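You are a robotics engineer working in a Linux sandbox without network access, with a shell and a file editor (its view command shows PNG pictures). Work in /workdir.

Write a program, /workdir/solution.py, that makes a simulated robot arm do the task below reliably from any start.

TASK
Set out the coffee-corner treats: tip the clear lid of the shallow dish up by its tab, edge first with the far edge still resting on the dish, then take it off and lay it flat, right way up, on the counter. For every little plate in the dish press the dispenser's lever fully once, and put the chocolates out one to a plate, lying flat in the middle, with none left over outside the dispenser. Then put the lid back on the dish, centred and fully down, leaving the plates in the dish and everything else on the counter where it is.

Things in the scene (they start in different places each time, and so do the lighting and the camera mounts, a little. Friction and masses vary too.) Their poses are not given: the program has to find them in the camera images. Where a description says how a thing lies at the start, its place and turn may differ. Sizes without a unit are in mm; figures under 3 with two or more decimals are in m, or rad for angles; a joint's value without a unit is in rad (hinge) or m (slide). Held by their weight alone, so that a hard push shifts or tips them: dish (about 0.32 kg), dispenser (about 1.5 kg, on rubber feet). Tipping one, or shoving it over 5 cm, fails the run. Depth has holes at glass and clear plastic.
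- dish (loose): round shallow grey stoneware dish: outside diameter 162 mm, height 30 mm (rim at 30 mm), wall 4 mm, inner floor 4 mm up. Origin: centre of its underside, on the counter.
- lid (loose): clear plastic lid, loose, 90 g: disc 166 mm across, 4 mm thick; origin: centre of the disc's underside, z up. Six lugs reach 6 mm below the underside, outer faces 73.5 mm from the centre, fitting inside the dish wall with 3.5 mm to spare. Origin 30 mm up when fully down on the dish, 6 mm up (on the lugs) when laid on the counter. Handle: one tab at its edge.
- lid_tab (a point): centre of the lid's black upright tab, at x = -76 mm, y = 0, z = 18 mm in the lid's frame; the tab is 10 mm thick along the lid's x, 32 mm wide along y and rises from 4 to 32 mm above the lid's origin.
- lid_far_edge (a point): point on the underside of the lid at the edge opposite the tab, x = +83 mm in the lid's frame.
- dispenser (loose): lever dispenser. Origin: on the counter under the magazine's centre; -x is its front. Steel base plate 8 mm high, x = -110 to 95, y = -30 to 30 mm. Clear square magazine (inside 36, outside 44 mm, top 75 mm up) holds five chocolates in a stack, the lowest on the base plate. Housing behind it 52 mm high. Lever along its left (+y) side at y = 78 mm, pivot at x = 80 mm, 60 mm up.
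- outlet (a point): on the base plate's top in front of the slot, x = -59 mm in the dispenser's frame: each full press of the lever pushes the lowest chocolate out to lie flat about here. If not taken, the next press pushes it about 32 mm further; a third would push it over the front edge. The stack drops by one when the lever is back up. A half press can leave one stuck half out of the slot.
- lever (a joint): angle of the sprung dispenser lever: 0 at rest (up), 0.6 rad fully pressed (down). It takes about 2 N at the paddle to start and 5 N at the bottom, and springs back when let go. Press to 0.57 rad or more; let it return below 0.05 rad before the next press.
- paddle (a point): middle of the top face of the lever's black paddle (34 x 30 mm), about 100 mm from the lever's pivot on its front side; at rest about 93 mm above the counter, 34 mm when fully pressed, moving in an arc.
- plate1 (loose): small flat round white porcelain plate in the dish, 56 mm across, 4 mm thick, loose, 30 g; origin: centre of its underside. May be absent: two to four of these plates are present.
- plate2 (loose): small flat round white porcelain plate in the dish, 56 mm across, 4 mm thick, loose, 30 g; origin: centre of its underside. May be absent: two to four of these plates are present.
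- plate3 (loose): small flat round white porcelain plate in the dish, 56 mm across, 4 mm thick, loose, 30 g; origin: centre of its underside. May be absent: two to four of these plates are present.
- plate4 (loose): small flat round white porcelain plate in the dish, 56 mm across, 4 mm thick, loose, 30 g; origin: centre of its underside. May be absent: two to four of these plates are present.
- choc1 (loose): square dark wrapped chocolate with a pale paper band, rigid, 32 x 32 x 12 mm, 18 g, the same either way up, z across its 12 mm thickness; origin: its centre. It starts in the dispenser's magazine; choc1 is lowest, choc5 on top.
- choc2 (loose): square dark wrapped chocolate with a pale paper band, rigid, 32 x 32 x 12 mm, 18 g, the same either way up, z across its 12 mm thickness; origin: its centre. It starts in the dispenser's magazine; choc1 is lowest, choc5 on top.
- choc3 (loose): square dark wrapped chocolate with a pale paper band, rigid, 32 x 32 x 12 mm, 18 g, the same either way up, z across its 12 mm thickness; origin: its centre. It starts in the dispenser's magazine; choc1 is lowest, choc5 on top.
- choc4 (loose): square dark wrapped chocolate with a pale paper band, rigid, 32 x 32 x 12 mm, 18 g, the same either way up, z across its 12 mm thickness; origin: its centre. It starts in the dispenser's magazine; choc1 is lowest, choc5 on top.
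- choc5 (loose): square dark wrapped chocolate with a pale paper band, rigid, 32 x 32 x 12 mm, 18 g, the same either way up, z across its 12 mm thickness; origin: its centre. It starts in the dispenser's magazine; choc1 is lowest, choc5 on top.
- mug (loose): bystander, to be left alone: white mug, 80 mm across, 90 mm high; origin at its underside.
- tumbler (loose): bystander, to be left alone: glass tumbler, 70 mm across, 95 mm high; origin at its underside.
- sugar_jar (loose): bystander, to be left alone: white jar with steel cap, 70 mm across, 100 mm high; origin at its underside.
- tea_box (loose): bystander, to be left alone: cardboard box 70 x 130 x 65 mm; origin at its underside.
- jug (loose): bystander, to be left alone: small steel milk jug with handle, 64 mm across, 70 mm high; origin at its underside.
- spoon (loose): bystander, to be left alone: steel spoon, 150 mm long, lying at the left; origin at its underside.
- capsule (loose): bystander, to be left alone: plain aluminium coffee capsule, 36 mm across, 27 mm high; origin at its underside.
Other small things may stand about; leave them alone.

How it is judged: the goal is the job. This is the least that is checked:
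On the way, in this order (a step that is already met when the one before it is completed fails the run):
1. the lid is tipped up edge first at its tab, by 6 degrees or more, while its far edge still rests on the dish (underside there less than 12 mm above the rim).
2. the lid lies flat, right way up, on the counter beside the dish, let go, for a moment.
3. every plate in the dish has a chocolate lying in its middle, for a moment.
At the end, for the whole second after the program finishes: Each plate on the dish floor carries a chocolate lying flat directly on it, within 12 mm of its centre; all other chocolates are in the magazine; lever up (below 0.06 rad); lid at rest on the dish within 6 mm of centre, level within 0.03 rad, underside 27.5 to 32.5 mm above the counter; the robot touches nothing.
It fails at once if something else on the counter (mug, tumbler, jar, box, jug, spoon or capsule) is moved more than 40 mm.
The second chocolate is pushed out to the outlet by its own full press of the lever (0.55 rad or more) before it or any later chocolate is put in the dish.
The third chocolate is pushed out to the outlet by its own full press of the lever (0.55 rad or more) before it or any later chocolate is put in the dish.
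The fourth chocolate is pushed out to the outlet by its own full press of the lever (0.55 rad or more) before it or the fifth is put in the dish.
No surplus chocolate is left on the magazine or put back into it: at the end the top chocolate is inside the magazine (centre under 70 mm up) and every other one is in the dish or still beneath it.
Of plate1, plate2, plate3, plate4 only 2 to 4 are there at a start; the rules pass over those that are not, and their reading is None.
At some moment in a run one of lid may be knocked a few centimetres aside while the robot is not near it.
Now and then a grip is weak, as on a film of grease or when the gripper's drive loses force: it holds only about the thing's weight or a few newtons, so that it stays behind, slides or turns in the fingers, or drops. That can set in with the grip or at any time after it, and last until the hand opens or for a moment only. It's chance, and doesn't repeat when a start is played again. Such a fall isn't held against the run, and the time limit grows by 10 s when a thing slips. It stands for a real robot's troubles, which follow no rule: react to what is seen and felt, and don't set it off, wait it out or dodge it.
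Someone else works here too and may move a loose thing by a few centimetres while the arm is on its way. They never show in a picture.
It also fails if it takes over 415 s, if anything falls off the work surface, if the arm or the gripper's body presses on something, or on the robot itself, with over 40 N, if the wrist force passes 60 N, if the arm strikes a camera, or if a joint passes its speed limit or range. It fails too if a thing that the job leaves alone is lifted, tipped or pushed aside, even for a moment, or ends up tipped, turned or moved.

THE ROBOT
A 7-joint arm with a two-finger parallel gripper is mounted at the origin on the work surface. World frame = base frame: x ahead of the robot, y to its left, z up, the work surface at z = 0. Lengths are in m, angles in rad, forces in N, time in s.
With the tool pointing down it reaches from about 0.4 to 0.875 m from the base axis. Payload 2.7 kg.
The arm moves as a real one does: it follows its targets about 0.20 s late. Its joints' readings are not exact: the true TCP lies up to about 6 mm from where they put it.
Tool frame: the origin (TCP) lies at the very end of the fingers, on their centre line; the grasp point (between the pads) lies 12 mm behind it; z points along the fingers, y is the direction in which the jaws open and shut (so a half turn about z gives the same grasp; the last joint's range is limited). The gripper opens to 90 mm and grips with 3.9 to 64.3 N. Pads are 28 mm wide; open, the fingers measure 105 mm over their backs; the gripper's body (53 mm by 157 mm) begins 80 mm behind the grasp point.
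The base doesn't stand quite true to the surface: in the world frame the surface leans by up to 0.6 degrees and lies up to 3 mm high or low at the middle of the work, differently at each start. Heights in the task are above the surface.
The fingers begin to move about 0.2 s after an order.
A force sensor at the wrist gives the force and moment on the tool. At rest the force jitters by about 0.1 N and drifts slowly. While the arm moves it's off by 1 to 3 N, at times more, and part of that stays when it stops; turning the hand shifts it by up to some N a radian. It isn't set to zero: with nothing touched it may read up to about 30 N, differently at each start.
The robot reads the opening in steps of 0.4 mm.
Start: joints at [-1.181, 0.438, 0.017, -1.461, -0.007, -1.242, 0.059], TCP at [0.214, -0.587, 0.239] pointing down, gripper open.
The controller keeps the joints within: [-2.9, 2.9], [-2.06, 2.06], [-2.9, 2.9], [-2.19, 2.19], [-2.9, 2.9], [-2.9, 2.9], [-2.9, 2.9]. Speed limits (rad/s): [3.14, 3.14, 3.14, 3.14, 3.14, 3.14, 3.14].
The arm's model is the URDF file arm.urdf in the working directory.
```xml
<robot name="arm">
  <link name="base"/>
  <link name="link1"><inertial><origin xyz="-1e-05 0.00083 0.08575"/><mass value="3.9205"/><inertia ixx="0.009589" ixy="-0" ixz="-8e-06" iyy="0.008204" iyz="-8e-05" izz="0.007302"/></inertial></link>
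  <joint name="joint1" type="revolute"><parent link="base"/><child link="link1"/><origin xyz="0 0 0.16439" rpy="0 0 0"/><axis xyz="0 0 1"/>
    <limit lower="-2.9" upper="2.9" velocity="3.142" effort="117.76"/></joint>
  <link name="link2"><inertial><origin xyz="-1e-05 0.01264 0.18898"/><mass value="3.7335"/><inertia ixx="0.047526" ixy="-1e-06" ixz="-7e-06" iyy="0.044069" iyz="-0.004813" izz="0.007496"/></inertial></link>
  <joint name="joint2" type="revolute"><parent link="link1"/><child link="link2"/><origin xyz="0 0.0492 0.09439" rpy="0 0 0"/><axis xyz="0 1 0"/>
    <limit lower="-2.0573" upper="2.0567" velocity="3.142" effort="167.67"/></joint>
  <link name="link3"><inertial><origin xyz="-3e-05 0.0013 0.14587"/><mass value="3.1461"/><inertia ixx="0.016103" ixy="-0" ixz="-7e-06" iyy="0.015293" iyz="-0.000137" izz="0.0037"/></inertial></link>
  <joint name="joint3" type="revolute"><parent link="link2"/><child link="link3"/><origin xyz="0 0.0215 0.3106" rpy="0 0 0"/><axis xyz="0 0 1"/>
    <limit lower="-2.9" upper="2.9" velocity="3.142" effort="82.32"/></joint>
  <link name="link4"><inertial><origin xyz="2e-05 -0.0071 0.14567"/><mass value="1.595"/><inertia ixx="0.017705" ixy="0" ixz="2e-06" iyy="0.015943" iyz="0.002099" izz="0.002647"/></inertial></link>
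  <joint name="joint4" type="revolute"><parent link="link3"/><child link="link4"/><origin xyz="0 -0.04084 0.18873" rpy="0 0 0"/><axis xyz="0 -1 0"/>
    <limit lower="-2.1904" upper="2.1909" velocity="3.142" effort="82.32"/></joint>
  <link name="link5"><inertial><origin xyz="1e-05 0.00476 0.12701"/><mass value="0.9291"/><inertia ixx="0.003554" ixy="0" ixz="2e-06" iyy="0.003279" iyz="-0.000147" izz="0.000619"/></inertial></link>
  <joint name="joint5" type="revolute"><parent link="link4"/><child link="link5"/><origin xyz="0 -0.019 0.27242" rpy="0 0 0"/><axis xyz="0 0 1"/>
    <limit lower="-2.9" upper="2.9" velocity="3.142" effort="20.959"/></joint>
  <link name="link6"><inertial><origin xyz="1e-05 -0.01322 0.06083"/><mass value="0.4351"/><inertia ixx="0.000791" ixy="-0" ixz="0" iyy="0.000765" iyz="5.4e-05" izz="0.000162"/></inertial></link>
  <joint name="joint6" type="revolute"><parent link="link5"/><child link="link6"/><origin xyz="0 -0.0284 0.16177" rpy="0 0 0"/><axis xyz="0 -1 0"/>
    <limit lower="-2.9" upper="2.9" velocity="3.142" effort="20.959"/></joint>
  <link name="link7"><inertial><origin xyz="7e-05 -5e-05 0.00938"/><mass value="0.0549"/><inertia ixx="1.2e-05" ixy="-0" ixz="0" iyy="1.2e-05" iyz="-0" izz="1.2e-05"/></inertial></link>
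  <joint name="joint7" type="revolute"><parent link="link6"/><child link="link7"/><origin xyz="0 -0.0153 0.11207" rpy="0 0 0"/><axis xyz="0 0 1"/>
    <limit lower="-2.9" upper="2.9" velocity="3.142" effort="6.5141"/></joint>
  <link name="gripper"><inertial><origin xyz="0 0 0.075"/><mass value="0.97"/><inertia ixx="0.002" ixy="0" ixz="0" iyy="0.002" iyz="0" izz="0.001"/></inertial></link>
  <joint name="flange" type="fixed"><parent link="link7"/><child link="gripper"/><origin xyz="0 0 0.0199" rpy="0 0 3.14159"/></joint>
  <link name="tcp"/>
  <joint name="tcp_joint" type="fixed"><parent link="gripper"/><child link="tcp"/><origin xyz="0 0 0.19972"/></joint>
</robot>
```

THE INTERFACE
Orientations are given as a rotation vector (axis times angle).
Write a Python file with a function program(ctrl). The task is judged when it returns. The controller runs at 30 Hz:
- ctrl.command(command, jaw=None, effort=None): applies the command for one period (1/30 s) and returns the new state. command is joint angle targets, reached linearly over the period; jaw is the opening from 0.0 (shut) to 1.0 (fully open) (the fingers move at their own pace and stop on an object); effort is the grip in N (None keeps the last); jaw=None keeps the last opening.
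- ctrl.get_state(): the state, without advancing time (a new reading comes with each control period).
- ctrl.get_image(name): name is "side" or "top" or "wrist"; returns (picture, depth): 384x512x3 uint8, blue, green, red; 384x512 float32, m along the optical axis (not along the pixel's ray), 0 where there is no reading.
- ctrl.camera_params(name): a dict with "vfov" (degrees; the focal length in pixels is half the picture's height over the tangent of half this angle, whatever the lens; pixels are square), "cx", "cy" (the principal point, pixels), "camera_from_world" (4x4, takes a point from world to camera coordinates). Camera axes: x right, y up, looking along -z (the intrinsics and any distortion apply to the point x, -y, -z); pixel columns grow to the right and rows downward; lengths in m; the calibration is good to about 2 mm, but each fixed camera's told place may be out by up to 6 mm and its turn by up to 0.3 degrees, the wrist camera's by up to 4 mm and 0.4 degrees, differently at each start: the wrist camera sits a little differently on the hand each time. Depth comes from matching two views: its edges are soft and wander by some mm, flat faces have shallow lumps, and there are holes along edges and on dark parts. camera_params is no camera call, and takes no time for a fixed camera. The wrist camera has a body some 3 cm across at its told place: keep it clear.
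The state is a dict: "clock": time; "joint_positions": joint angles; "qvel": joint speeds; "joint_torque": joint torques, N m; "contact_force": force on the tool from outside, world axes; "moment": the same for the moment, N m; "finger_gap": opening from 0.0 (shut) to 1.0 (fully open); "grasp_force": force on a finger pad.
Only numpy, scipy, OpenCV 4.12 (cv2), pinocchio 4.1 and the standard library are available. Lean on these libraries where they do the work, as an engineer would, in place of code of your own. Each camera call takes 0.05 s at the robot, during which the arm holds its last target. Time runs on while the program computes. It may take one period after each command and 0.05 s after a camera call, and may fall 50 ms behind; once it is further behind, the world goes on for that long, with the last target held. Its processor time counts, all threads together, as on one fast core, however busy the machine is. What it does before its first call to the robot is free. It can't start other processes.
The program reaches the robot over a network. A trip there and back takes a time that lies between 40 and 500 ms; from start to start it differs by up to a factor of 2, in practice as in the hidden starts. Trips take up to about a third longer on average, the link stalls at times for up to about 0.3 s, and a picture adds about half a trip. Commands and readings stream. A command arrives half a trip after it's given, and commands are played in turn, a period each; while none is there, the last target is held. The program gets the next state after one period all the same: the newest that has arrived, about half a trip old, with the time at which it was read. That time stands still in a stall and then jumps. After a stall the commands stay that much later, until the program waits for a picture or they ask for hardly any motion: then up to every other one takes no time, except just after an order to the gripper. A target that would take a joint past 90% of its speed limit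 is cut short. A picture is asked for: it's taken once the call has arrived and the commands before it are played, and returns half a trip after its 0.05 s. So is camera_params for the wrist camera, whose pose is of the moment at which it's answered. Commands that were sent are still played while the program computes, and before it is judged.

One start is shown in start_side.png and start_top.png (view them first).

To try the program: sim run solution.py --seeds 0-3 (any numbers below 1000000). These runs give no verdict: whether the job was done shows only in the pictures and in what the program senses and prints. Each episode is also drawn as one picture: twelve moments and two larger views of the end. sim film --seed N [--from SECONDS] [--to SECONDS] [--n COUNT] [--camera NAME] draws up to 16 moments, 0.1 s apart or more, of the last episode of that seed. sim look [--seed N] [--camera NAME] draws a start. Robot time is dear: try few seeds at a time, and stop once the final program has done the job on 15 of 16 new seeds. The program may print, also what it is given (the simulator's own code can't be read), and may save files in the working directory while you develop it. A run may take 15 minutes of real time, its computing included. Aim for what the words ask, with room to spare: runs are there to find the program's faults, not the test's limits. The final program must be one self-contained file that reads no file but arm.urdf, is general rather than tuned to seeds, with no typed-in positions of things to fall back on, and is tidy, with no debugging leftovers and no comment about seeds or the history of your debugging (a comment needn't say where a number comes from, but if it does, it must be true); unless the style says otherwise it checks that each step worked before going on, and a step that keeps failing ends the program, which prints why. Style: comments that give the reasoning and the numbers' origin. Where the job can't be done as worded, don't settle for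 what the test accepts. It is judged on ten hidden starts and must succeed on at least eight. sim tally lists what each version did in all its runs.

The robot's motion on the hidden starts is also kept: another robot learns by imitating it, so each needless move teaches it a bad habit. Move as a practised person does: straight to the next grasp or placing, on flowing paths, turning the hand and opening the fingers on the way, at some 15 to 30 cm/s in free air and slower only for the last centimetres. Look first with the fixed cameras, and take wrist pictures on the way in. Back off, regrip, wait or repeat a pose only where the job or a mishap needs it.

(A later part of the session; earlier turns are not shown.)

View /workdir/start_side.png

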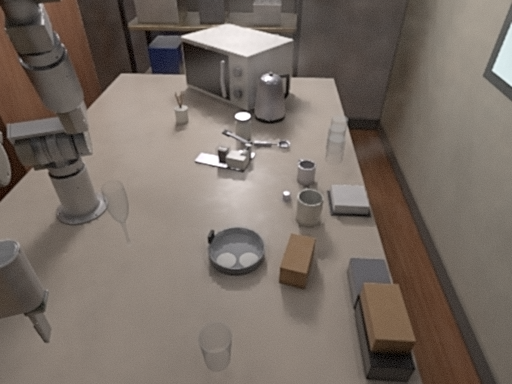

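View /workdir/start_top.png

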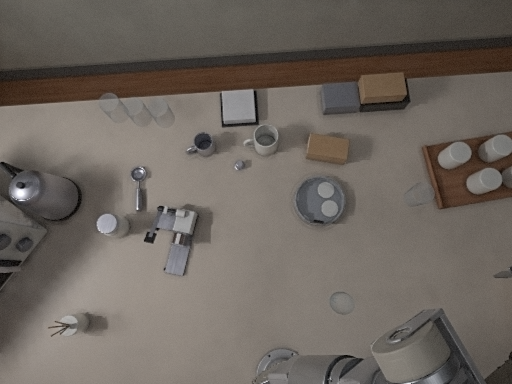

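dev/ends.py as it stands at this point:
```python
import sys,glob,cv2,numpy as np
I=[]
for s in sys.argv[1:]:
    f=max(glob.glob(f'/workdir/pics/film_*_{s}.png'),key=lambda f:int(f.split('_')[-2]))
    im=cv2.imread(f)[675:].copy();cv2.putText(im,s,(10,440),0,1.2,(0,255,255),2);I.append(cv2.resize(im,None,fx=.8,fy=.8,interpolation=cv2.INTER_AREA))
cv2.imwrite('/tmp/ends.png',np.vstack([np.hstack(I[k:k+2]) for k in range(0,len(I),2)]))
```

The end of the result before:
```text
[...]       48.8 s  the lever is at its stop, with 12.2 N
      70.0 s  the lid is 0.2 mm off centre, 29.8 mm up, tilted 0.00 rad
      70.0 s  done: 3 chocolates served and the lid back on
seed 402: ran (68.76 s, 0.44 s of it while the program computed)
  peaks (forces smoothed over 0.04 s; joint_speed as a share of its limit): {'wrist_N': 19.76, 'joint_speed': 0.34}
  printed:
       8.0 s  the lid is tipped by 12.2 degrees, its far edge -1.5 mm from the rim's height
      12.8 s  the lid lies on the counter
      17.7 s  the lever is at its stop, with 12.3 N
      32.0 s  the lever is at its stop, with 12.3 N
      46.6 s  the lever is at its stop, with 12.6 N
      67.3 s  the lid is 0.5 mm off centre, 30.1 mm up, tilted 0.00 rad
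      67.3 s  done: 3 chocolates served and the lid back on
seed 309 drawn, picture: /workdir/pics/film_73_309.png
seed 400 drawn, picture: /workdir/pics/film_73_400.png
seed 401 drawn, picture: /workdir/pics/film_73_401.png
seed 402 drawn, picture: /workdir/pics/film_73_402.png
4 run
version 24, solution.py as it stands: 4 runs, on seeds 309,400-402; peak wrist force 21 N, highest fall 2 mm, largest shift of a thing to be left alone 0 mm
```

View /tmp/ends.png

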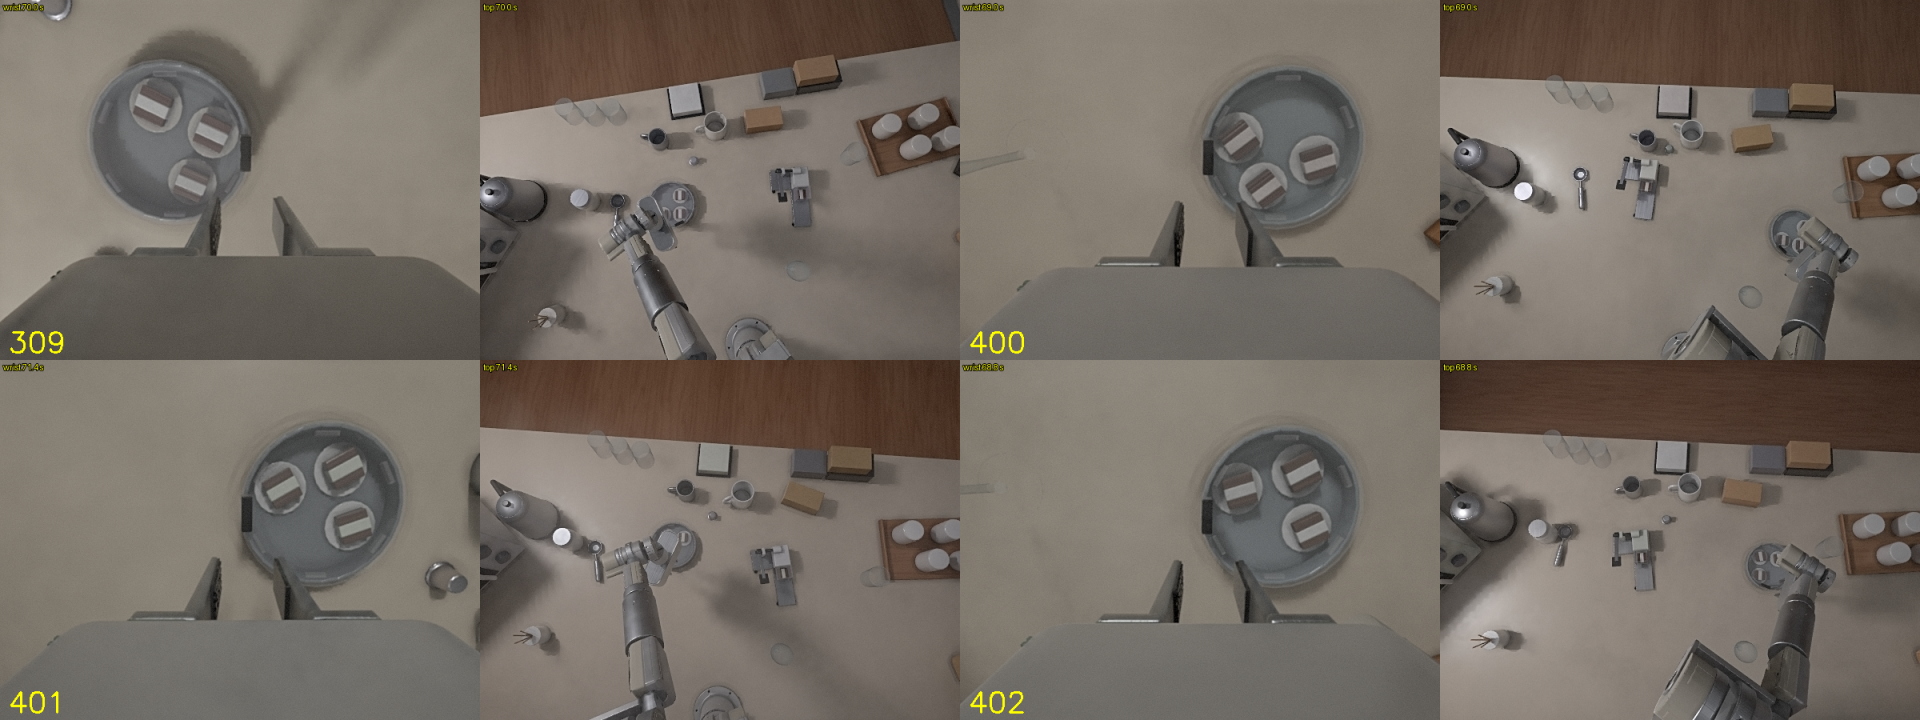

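```bash
cd /workdir && sim run solution.py --seeds 403-406 && python3 dev/ends.py 403 404 405 406; sim tally | grep "as it stands"
```

View /tmp/ends.png

```text
seed 403: ran (52.23 s, 0.47 s of it while the program computed)
  peaks (forces smoothed over 0.04 s; joint_speed as a share of its limit): {'wrist_N': 12.39, 'joint_speed': 0.31}; upsets: ['lid knocked at 23.2 s']
  printed:
       7.5 s  the lid is tipped by 13.3 degrees, its far edge -2.2 mm from the rim's height
      12.2 s  the lid lies on the counter
      16.9 s  the lever is at its stop, with 10.0 N
      30.9 s  the lever is at its stop, with 10.3 N
      50.9 s  the lid is 2.0 mm off centre, 29.8 mm up, tilted 0.00 rad
      50.9 s  done: 2 chocolates served and the lid back on
seed 404: ran (88.9 s, 0.63 s of it while the program computed)
  peaks (forces smoothed over 0.04 s; joint_speed as a share of its limit): {'wrist_N': 10.75, 'joint_speed': 0.47}; upsets: ['lid knocked at 44.6 s']
  printed:
      10.2 s  the lid is tipped by 12.0 degrees, its far edge -1.5 mm from the rim's height
      15.8 s  the lid lies on the counter
      20.3 s  the lever is at its stop, with 9.7 N
      35.2 s  the lever is at its stop, with 9.6 N
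      50.3 s  the lever is at its stop, with 9.5 N
      65.3 s  the lever is at its stop, with 9.5 N
      87.5 s  the lid is 1.0 mm off centre, 29.6 mm up, tilted 0.00 rad
      87.5 s  done: 4 chocolates served and the lid back on
seed 405: ran (51.56 s, 0.27 s of it while the program computed)
  peaks (forces smoothed over 0.04 s; joint_speed as a share of its limit): {'wrist_N': 14.13, 'joint_speed': 0.61}
  printed:
       7.4 s  the lid is tipped by 12.4 degrees, its far edge -1.8 mm from the rim's height
      12.0 s  the lid lies on the counter
      16.6 s  the lever is at its stop, with 11.2 N
      30.5 s  the lever is at its stop, with 11.6 N
      50.2 s  the lid is 0.7 mm off centre, 29.9 mm up, tilted 0.00 rad
      50.2 s  done: 2 chocolates served and the lid back on
seed 406: ran (70.63 s, 0.64 s of it while the program computed)
  peaks (forces smoothed over 0.04 s; joint_speed as a share of its limit): {'wrist_N': 15.34, 'joint_speed': 0.53}; upsets: ['lid knocked at 30.8 s']
  printed:
       9.6 s  the lid is tipped by 13.0 degrees, its far edge -1.7 mm from the rim's height
      14.8 s  the lid lies on the counter
      19.2 s  the lever is at its stop, with 13.2 N
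      33.4 s  the lever is at its stop, with 10.2 N
      47.9 s  the lever is at its stop, with 9.9 N
      69.2 s  the lid is 1.8 mm off centre, 29.7 mm up, tilted 0.00 rad
      69.2 s  done: 3 chocolates served and the lid back on
seed 403 drawn, picture: /workdir/pics/film_77_403.png
seed 404 drawn, picture: /workdir/pics/film_77_404.png
seed 405 drawn, picture: /workdir/pics/film_77_405.png
seed 406 drawn, picture: /workdir/pics/film_77_406.png
4 run
version 24, solution.py as it stands: 8 runs, on seeds 309,400-406; peak wrist force 21 N, highest fall 2 mm, largest shift of a thing to be left alone 0 mm
```

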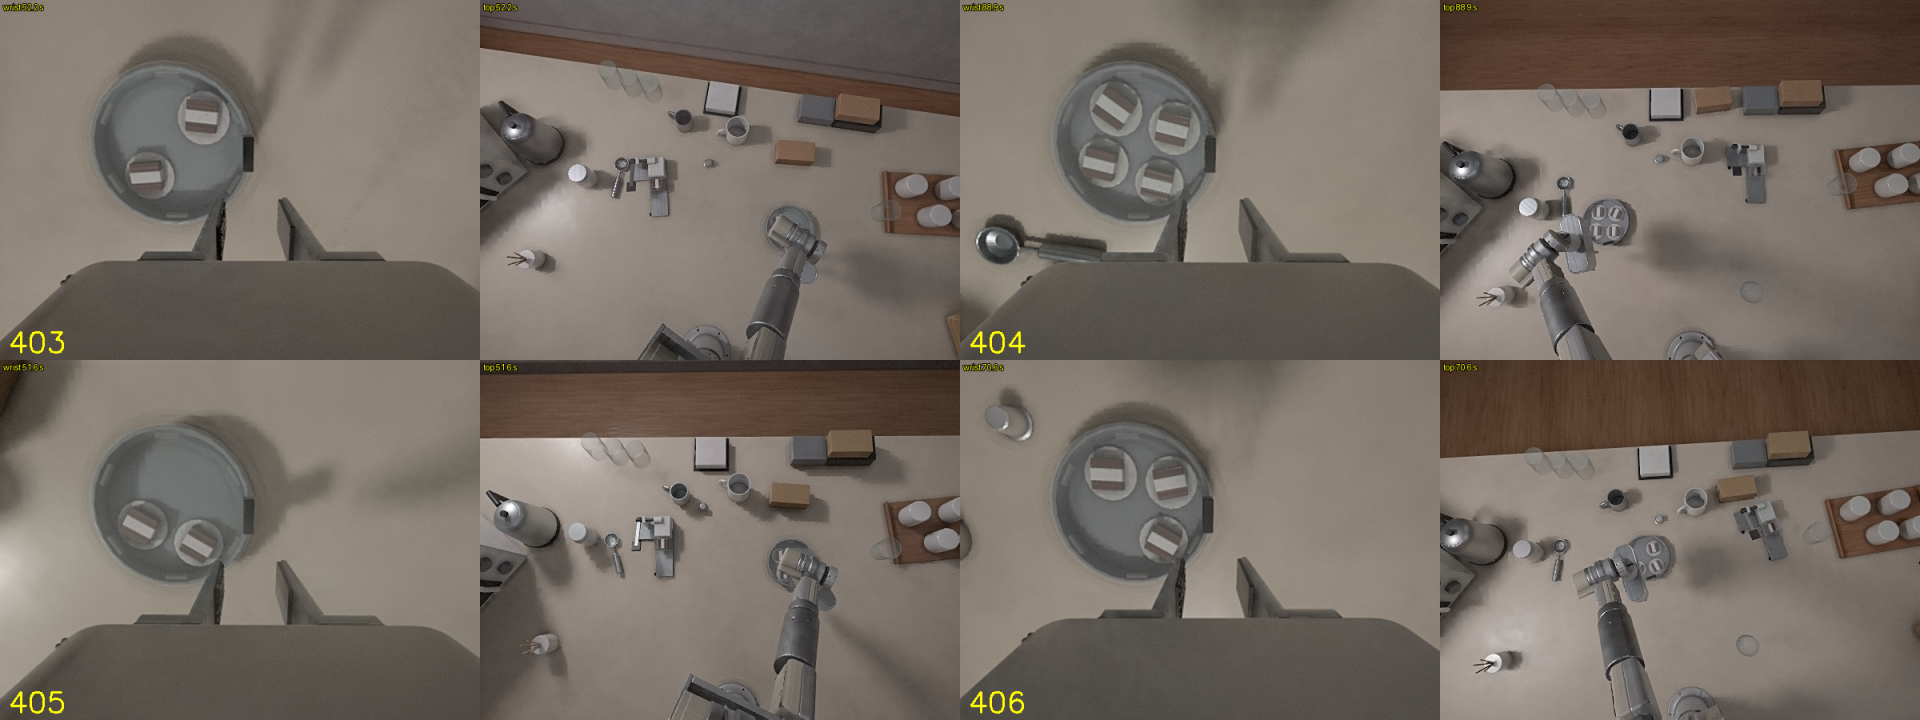

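```bash
cd /workdir && sim run solution.py --seeds 407-410 && python3 dev/ends.py 407 408 409 410; sim tally | grep "as it stands"
```

View /tmp/ends.png

```text
seed 407: ran (55.66 s, 0.28 s of it while the program computed)
  peaks (forces smoothed over 0.04 s; joint_speed as a share of its limit): {'wrist_N': 18.72, 'joint_speed': 0.5}; upsets: ['lid knocked at 29.3 s']
  printed:
       9.6 s  the lid is tipped by 12.3 degrees, its far edge -1.5 mm from the rim's height
      14.3 s  the lid lies on the counter
      19.6 s  the lever is at its stop, with 13.6 N
      33.6 s  the lever is at its stop, with 11.2 N
      54.3 s  the lid is 0.2 mm off centre, 29.8 mm up, tilted 0.00 rad
      54.3 s  done: 2 chocolates served and the lid back on
seed 408: ran (81.57 s, 0.34 s of it while the program computed)
  peaks (forces smoothed over 0.04 s; joint_speed as a share of its limit): {'wrist_N': 18.35, 'joint_speed': 0.42}; upsets: ['lid knocked at 43.6 s']
  printed:
       9.9 s  the lid is tipped by 12.5 degrees, its far edge -1.7 mm from the rim's height
      14.7 s  the lid lies on the counter
      20.2 s  the lever is at its stop, with 9.2 N
      25.7 s  serving a chocolate: it slipped out of the fingers
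      39.5 s  the lever is at its stop, with 11.6 N
      45.0 s  serving a chocolate: it slipped out of the fingers
      58.9 s  the lever is at its stop, with 9.7 N
      80.1 s  the lid is 1.1 mm off centre, 29.8 mm up, tilted 0.00 rad
      80.1 s  done: 3 chocolates served and the lid back on
seed 409: ran (56.47 s, 0.26 s of it while the program computed)
  peaks (forces smoothed over 0.04 s; joint_speed as a share of its limit): {'wrist_N': 12.94, 'joint_speed': 0.53}
  printed:
       9.5 s  the lid is tipped by 12.4 degrees, its far edge -2.1 mm from the rim's height
      14.4 s  the lid lies on the counter
      19.0 s  the lever is at its stop, with 11.0 N
      34.2 s  the lever is at its stop, with 11.7 N
      55.1 s  the lid is 0.6 mm off centre, 29.5 mm up, tilted 0.00 rad
      55.1 s  done: 2 chocolates served and the lid back on
seed 410: ran (56.85 s, 0.23 s of it while the program computed)
  peaks (forces smoothed over 0.04 s; joint_speed as a share of its limit): {'wrist_N': 13.95, 'joint_speed': 0.51}; upsets: ['lid knocked at 39.7 s']
  printed:
       9.0 s  the lid is tipped by 12.0 degrees, its far edge -2.3 mm from the rim's height
      13.6 s  the lid lies on the counter
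      18.2 s  the lever is at its stop, with 10.0 N
      31.4 s  the lever is at its stop, with 9.2 N
      36.6 s  serving a chocolate: it slipped out of the fingers
      55.5 s  the lid is 2.3 mm off centre, 29.4 mm up, tilted 0.00 rad
      55.5 s  done: 2 chocolates served and the lid back on
seed 407 drawn, picture: /workdir/pics/film_81_407.png
seed 408 drawn, picture: /workdir/pics/film_81_408.png
seed 409 drawn, picture: /workdir/pics/film_81_409.png
seed 410 drawn, picture: /workdir/pics/film_81_410.png
4 run
version 24, solution.py as it stands: 12 runs, on seeds 309,400-410; peak wrist force 21 N, highest fall 3 mm, largest shift of a thing to be left alone 0 mm
```

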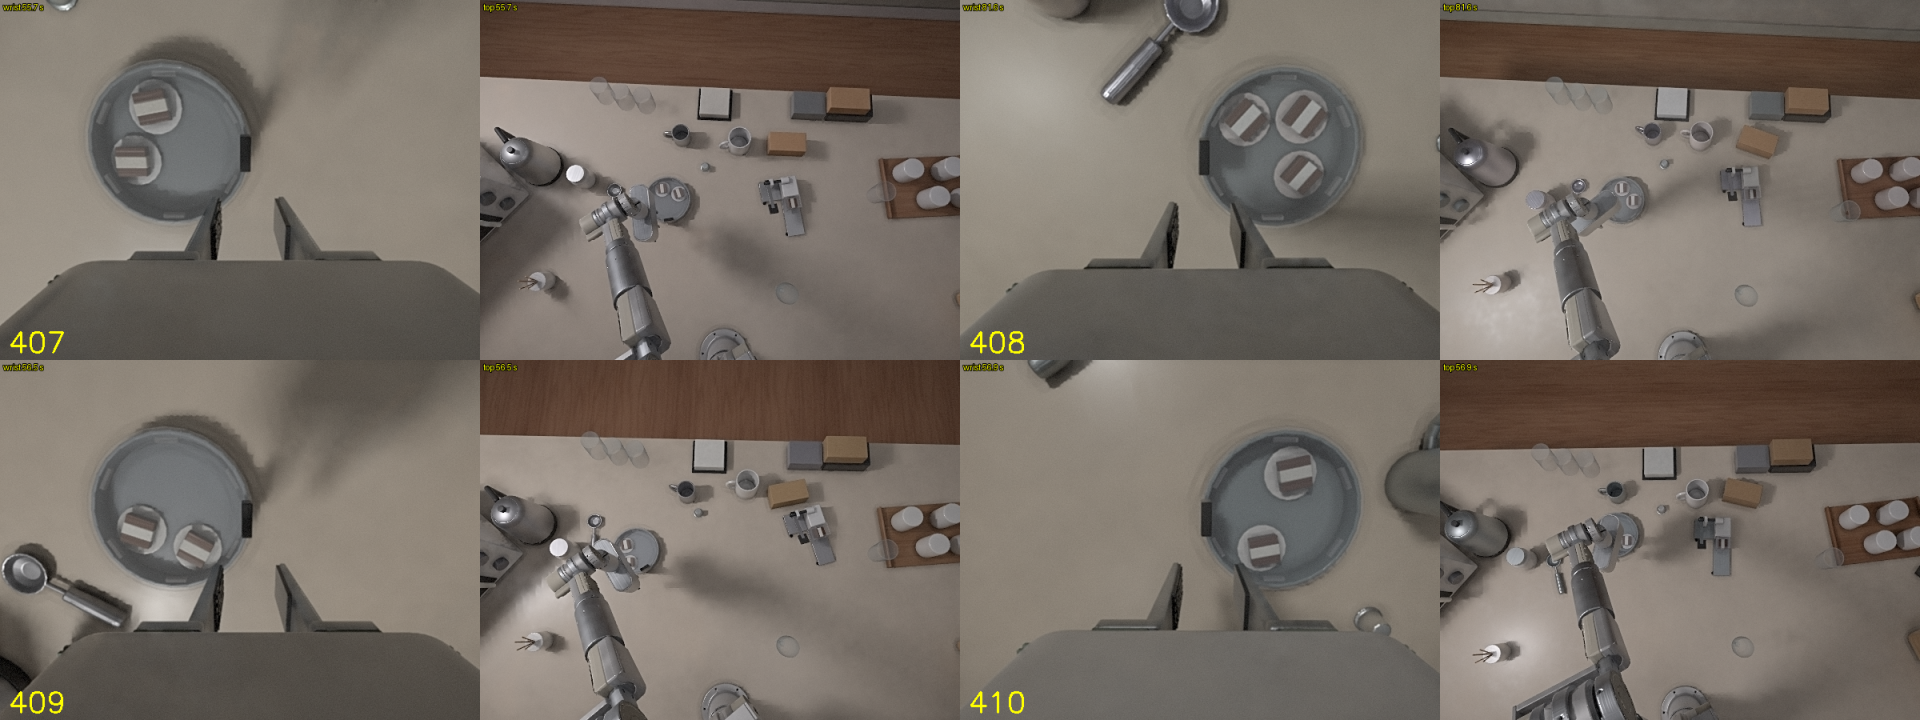

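```bash
cd /workdir && sim run solution.py --seeds 411-415 && python3 dev/ends.py 411 412 413 414 415 415; sim tally | grep "as it stands"
```

View /tmp/ends.png

```text
seed 411: ran (90.12 s, 0.44 s of it while the program computed)
  peaks (forces smoothed over 0.04 s; joint_speed as a share of its limit): {'wrist_N': 22.11, 'joint_speed': 0.37}; upsets: ['lid knocked at 39.6 s']
  printed:
       8.4 s  the lid is tipped by 12.1 degrees, its far edge -1.6 mm from the rim's height
      13.6 s  the lid lies on the counter
      18.9 s  the lever is at its stop, with 12.1 N
      34.6 s  the lever is at its stop, with 11.6 N
      50.6 s  the lever is at its stop, with 12.1 N
      66.3 s  the lever is at its stop, with 12.4 N
      88.7 s  the lid is 0.6 mm off centre, 30.0 mm up, tilted 0.00 rad
      88.7 s  done: 4 chocolates served and the lid back on
seed 412: ran (69.48 s, 0.42 s of it while the program computed)
  peaks (forces smoothed over 0.04 s; joint_speed as a share of its limit): {'wrist_N': 14.61, 'joint_speed': 0.57}; upsets: ['lid knocked at 16.5 s']
  printed:
       9.9 s  the lid is tipped by 12.6 degrees, its far edge -1.9 mm from the rim's height
      14.7 s  the lid lies on the counter
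      20.0 s  the lever is at its stop, with 10.4 N
      34.0 s  the lever is at its stop, with 9.5 N
      47.7 s  the lever is at its stop, with 11.4 N
      68.1 s  the lid is 0.5 mm off centre, 29.7 mm up, tilted 0.00 rad
      68.1 s  done: 3 chocolates served and the lid back on
seed 413: ran (68.13 s, 0.49 s of it while the program computed)
  peaks (forces smoothed over 0.04 s; joint_speed as a share of its limit): {'wrist_N': 15.87, 'joint_speed': 0.35}
  printed:
       9.6 s  the lid is tipped by 12.0 degrees, its far edge -1.2 mm from the rim's height
      14.4 s  the lid lies on the counter
      18.7 s  the lever is at its stop, with 9.9 N
      32.8 s  the lever is at its stop, with 11.5 N
      46.7 s  the lever is at its stop, with 10.5 N
      66.8 s  the lid is 0.4 mm off centre, 29.7 mm up, tilted 0.00 rad
      66.8 s  done: 3 chocolates served and the lid back on
seed 414: ran (79.06 s, 0.3 s of it while the program computed)
  peaks (forces smoothed over 0.04 s; joint_speed as a share of its limit): {'wrist_N': 18.83, 'joint_speed': 0.35}; upsets: ['lid knocked at 16.2 s']
  printed:
       9.5 s  the lid is tipped by 11.8 degrees, its far edge -1.7 mm from the rim's height
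      14.4 s  the lid lies on the counter
      19.2 s  the lever is at its stop, with 9.8 N
      34.3 s  the lever is at its stop, with 11.0 N
      49.5 s  the lever is at its stop, with 10.9 N
      71.5 s  the lid is 2.8 mm off centre, 33.5 mm up, tilted 0.04 rad
      71.5 s  putting the lid back: the lid isn't down in the middle of the dish
      71.5 s  the lid is 2.8 mm off centre, 33.5 mm up, tilted 0.04 rad
      77.7 s  the lid is 2.3 mm off centre, 29.8 mm up, tilted 0.00 rad
      77.7 s  done: 3 chocolates served and the lid back on
seed 415: ran (66.18 s, 0.68 s of it while the program computed)
  peaks (forces smoothed over 0.04 s; joint_speed as a share of its limit): {'wrist_N': 17.15, 'joint_speed': 0.5}; upsets: ['lid knocked at 44.4 s']
  printed:
       9.1 s  the lid is tipped by 11.7 degrees, its far edge -1.7 mm from the rim's height
      13.7 s  the lid lies on the counter
      18.4 s  the lever is at its stop, with 12.9 N
      31.7 s  the lever is at its stop, with 9.8 N
      44.6 s  the lever is at its stop, with 10.4 N
      64.7 s  the lid is 1.2 mm off centre, 29.8 mm up, tilted 0.00 rad
      64.7 s  done: 3 chocolates served and the lid back on
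seed 411 drawn, picture: /workdir/pics/film_86_411.png
seed 412 drawn, picture: /workdir/pics/film_86_412.png
seed 413 drawn, picture: /workdir/pics/film_86_413.png
seed 414 drawn, picture: /workdir/pics/film_86_414.png
seed 415 drawn, picture: /workdir/pics/film_86_415.png
5 run
version 24, solution.py as it stands: 17 runs, on seeds 309,400-415; peak wrist force 22 N, highest fall 3 mm, largest shift of a thing to be left alone 0 mm
```

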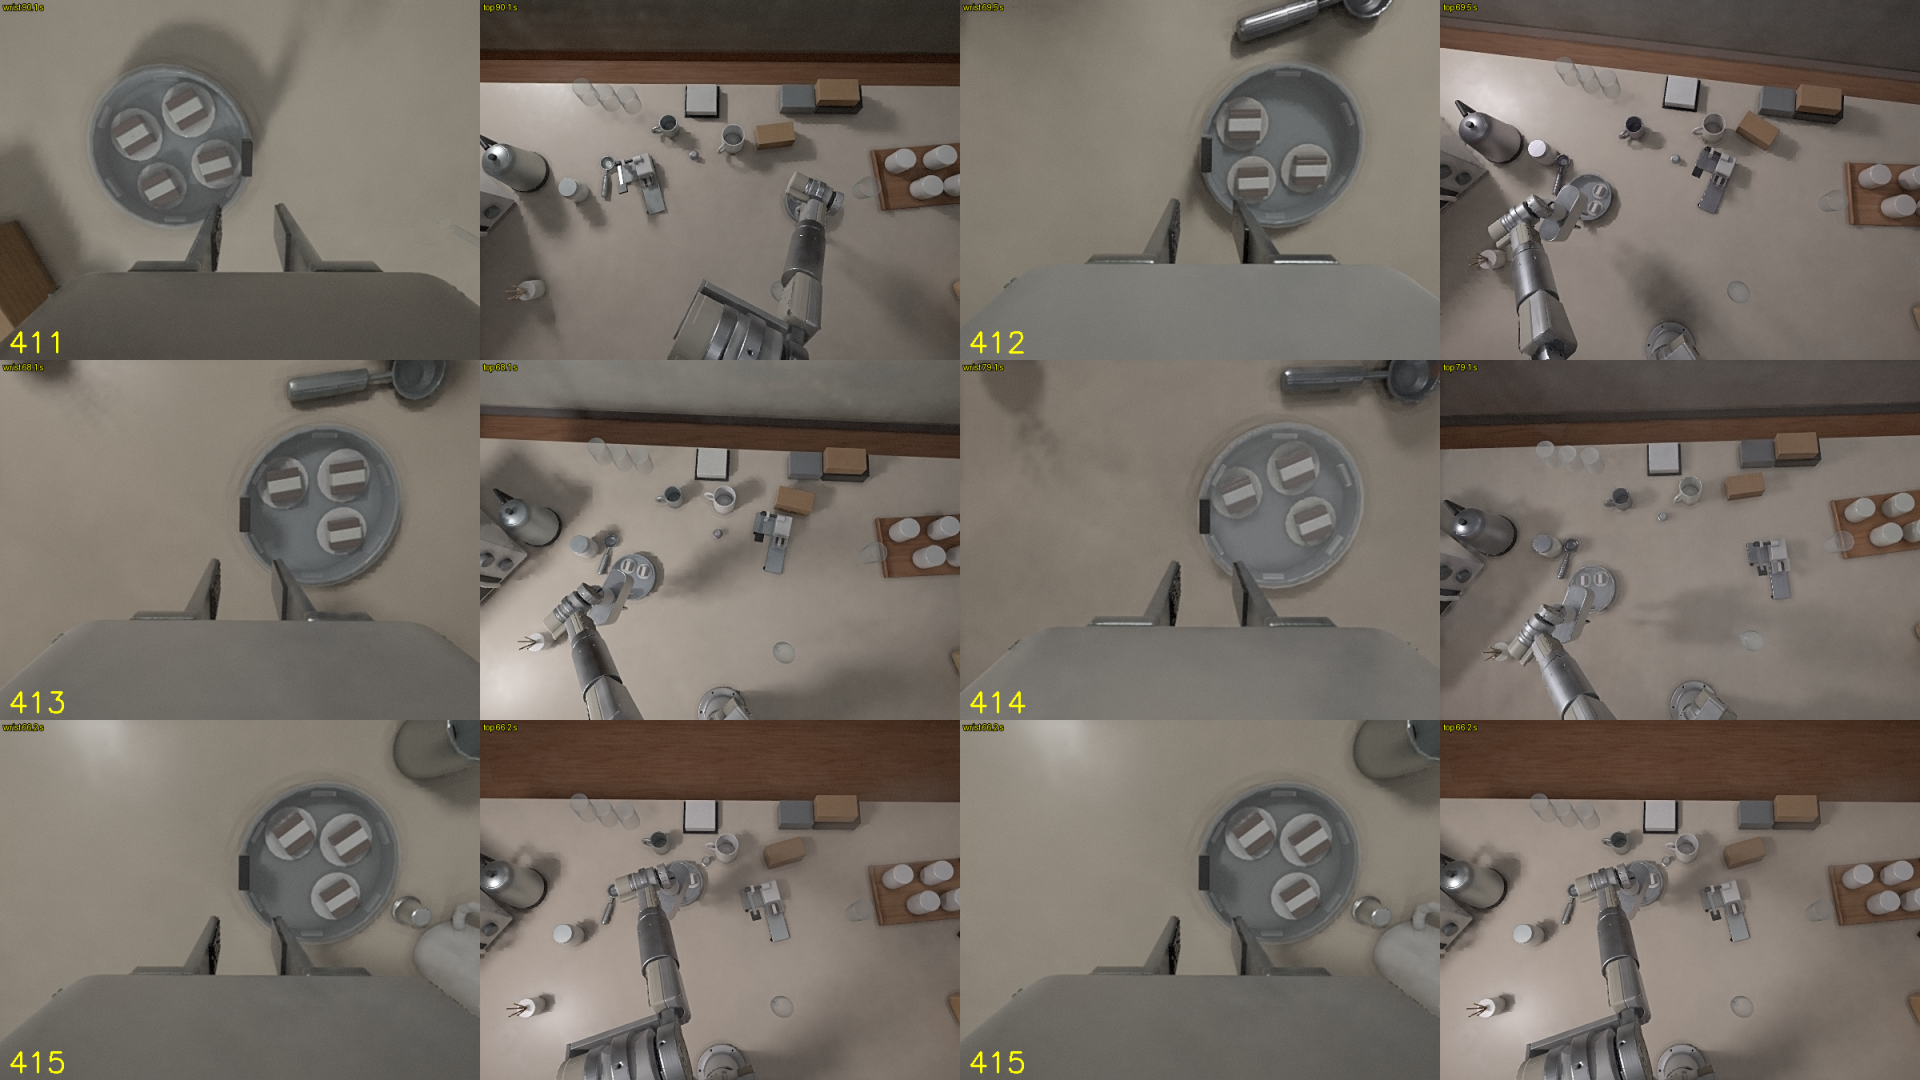

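```bash
cd /workdir && md5sum solution.py; grep -niE "dbg|debug|seed|todo|open\(|imwrite|pickle" solution.py; grep -nE "^(import|from) " solution.py; python3 - <<'E'
import ast,re
s=open('/workdir/solution.py').read();t=ast.parse(s)
names=[n.name for n in ast.walk(t) if isinstance(n,(ast.FunctionDef,ast.ClassDef))]+re.findall(r'\b[A-Z][A-Z_]{2,}\b',s)
print('used once:',sorted({n for n in names if len(re.findall(r'\b'+n+r'\b',s))==1}))
E
sim tally | tail -14
```

```text
f17f496a10fff75e99a3a94e50b9e1f7  solution.py
13:from collections import namedtuple
14:from itertools import product
16:import cv2
17:import numpy as np
18:import pinocchio as pin
19:from scipy import fft
20:from scipy.optimize import least_squares, lsq_linear
used once: ['BORDER_CONSTANT', 'CC_STAT_AREA', 'INTER_LINEAR', 'LOCAL_WORLD_ALIGNED', 'TCP']
versions 1-12: 34 runs
version 13, dev/run.py: 1 runs, on seeds 102; peak wrist force 6 N, highest fall 0 mm, largest shift of a thing to be left alone 0 mm
version 14, dev/run.py: 4 runs, on seeds 102,104-106; peak wrist force 24 N, highest fall 2 mm, largest shift of a thing to be left alone 0 mm
version 15, solution.py: 8 runs, on seeds 200-207; peak wrist force 23 N, highest fall 2 mm, largest shift of a thing to be left alone 6 mm
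version 16, dev/run.py: 2 runs, on seeds 3,6; peak wrist force 22 N, highest fall 9 mm, largest shift of a thing to be left alone 0 mm
version 17, dev/run.py: 2 runs, on seeds 3,6; peak wrist force 23 N, highest fall 2 mm, largest shift of a thing to be left alone 16 mm
version 18, solution.py: 12 runs, on seeds 201,300-310; peak wrist force 21 N, highest fall 2 mm, largest shift of a thing to be left alone 0 mm
version 19, dev/run.py: 1 runs, on seeds 302; peak wrist force 6 N, highest fall 0 mm, largest shift of a thing to be left alone 0 mm
version 20, dev/run.py: 1 runs, on seeds 309; peak wrist force 2 N, highest fall 0 mm, largest shift of a thing to be left alone 0 mm
version 21, dev/run.py: 1 runs, on seeds 309; peak wrist force 21 N, highest fall 1 mm, largest shift of a thing to be left alone 0 mm
version 22, dev/run.py: 1 runs, on seeds 309; peak wrist force 28 N, highest fall 0 mm, largest shift of a thing to be left alone 0 mm
version 23, dev/run.py: 2 runs, on seeds 201,309; peak wrist force 18 N, highest fall 0 mm, largest shift of a thing to be left alone 0 mm
version 24, solution.py as it stands: 17 runs, on seeds 309,400-415; peak wrist force 22 N, highest fall 3 mm, largest shift of a thing to be left alone 0 mm
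```

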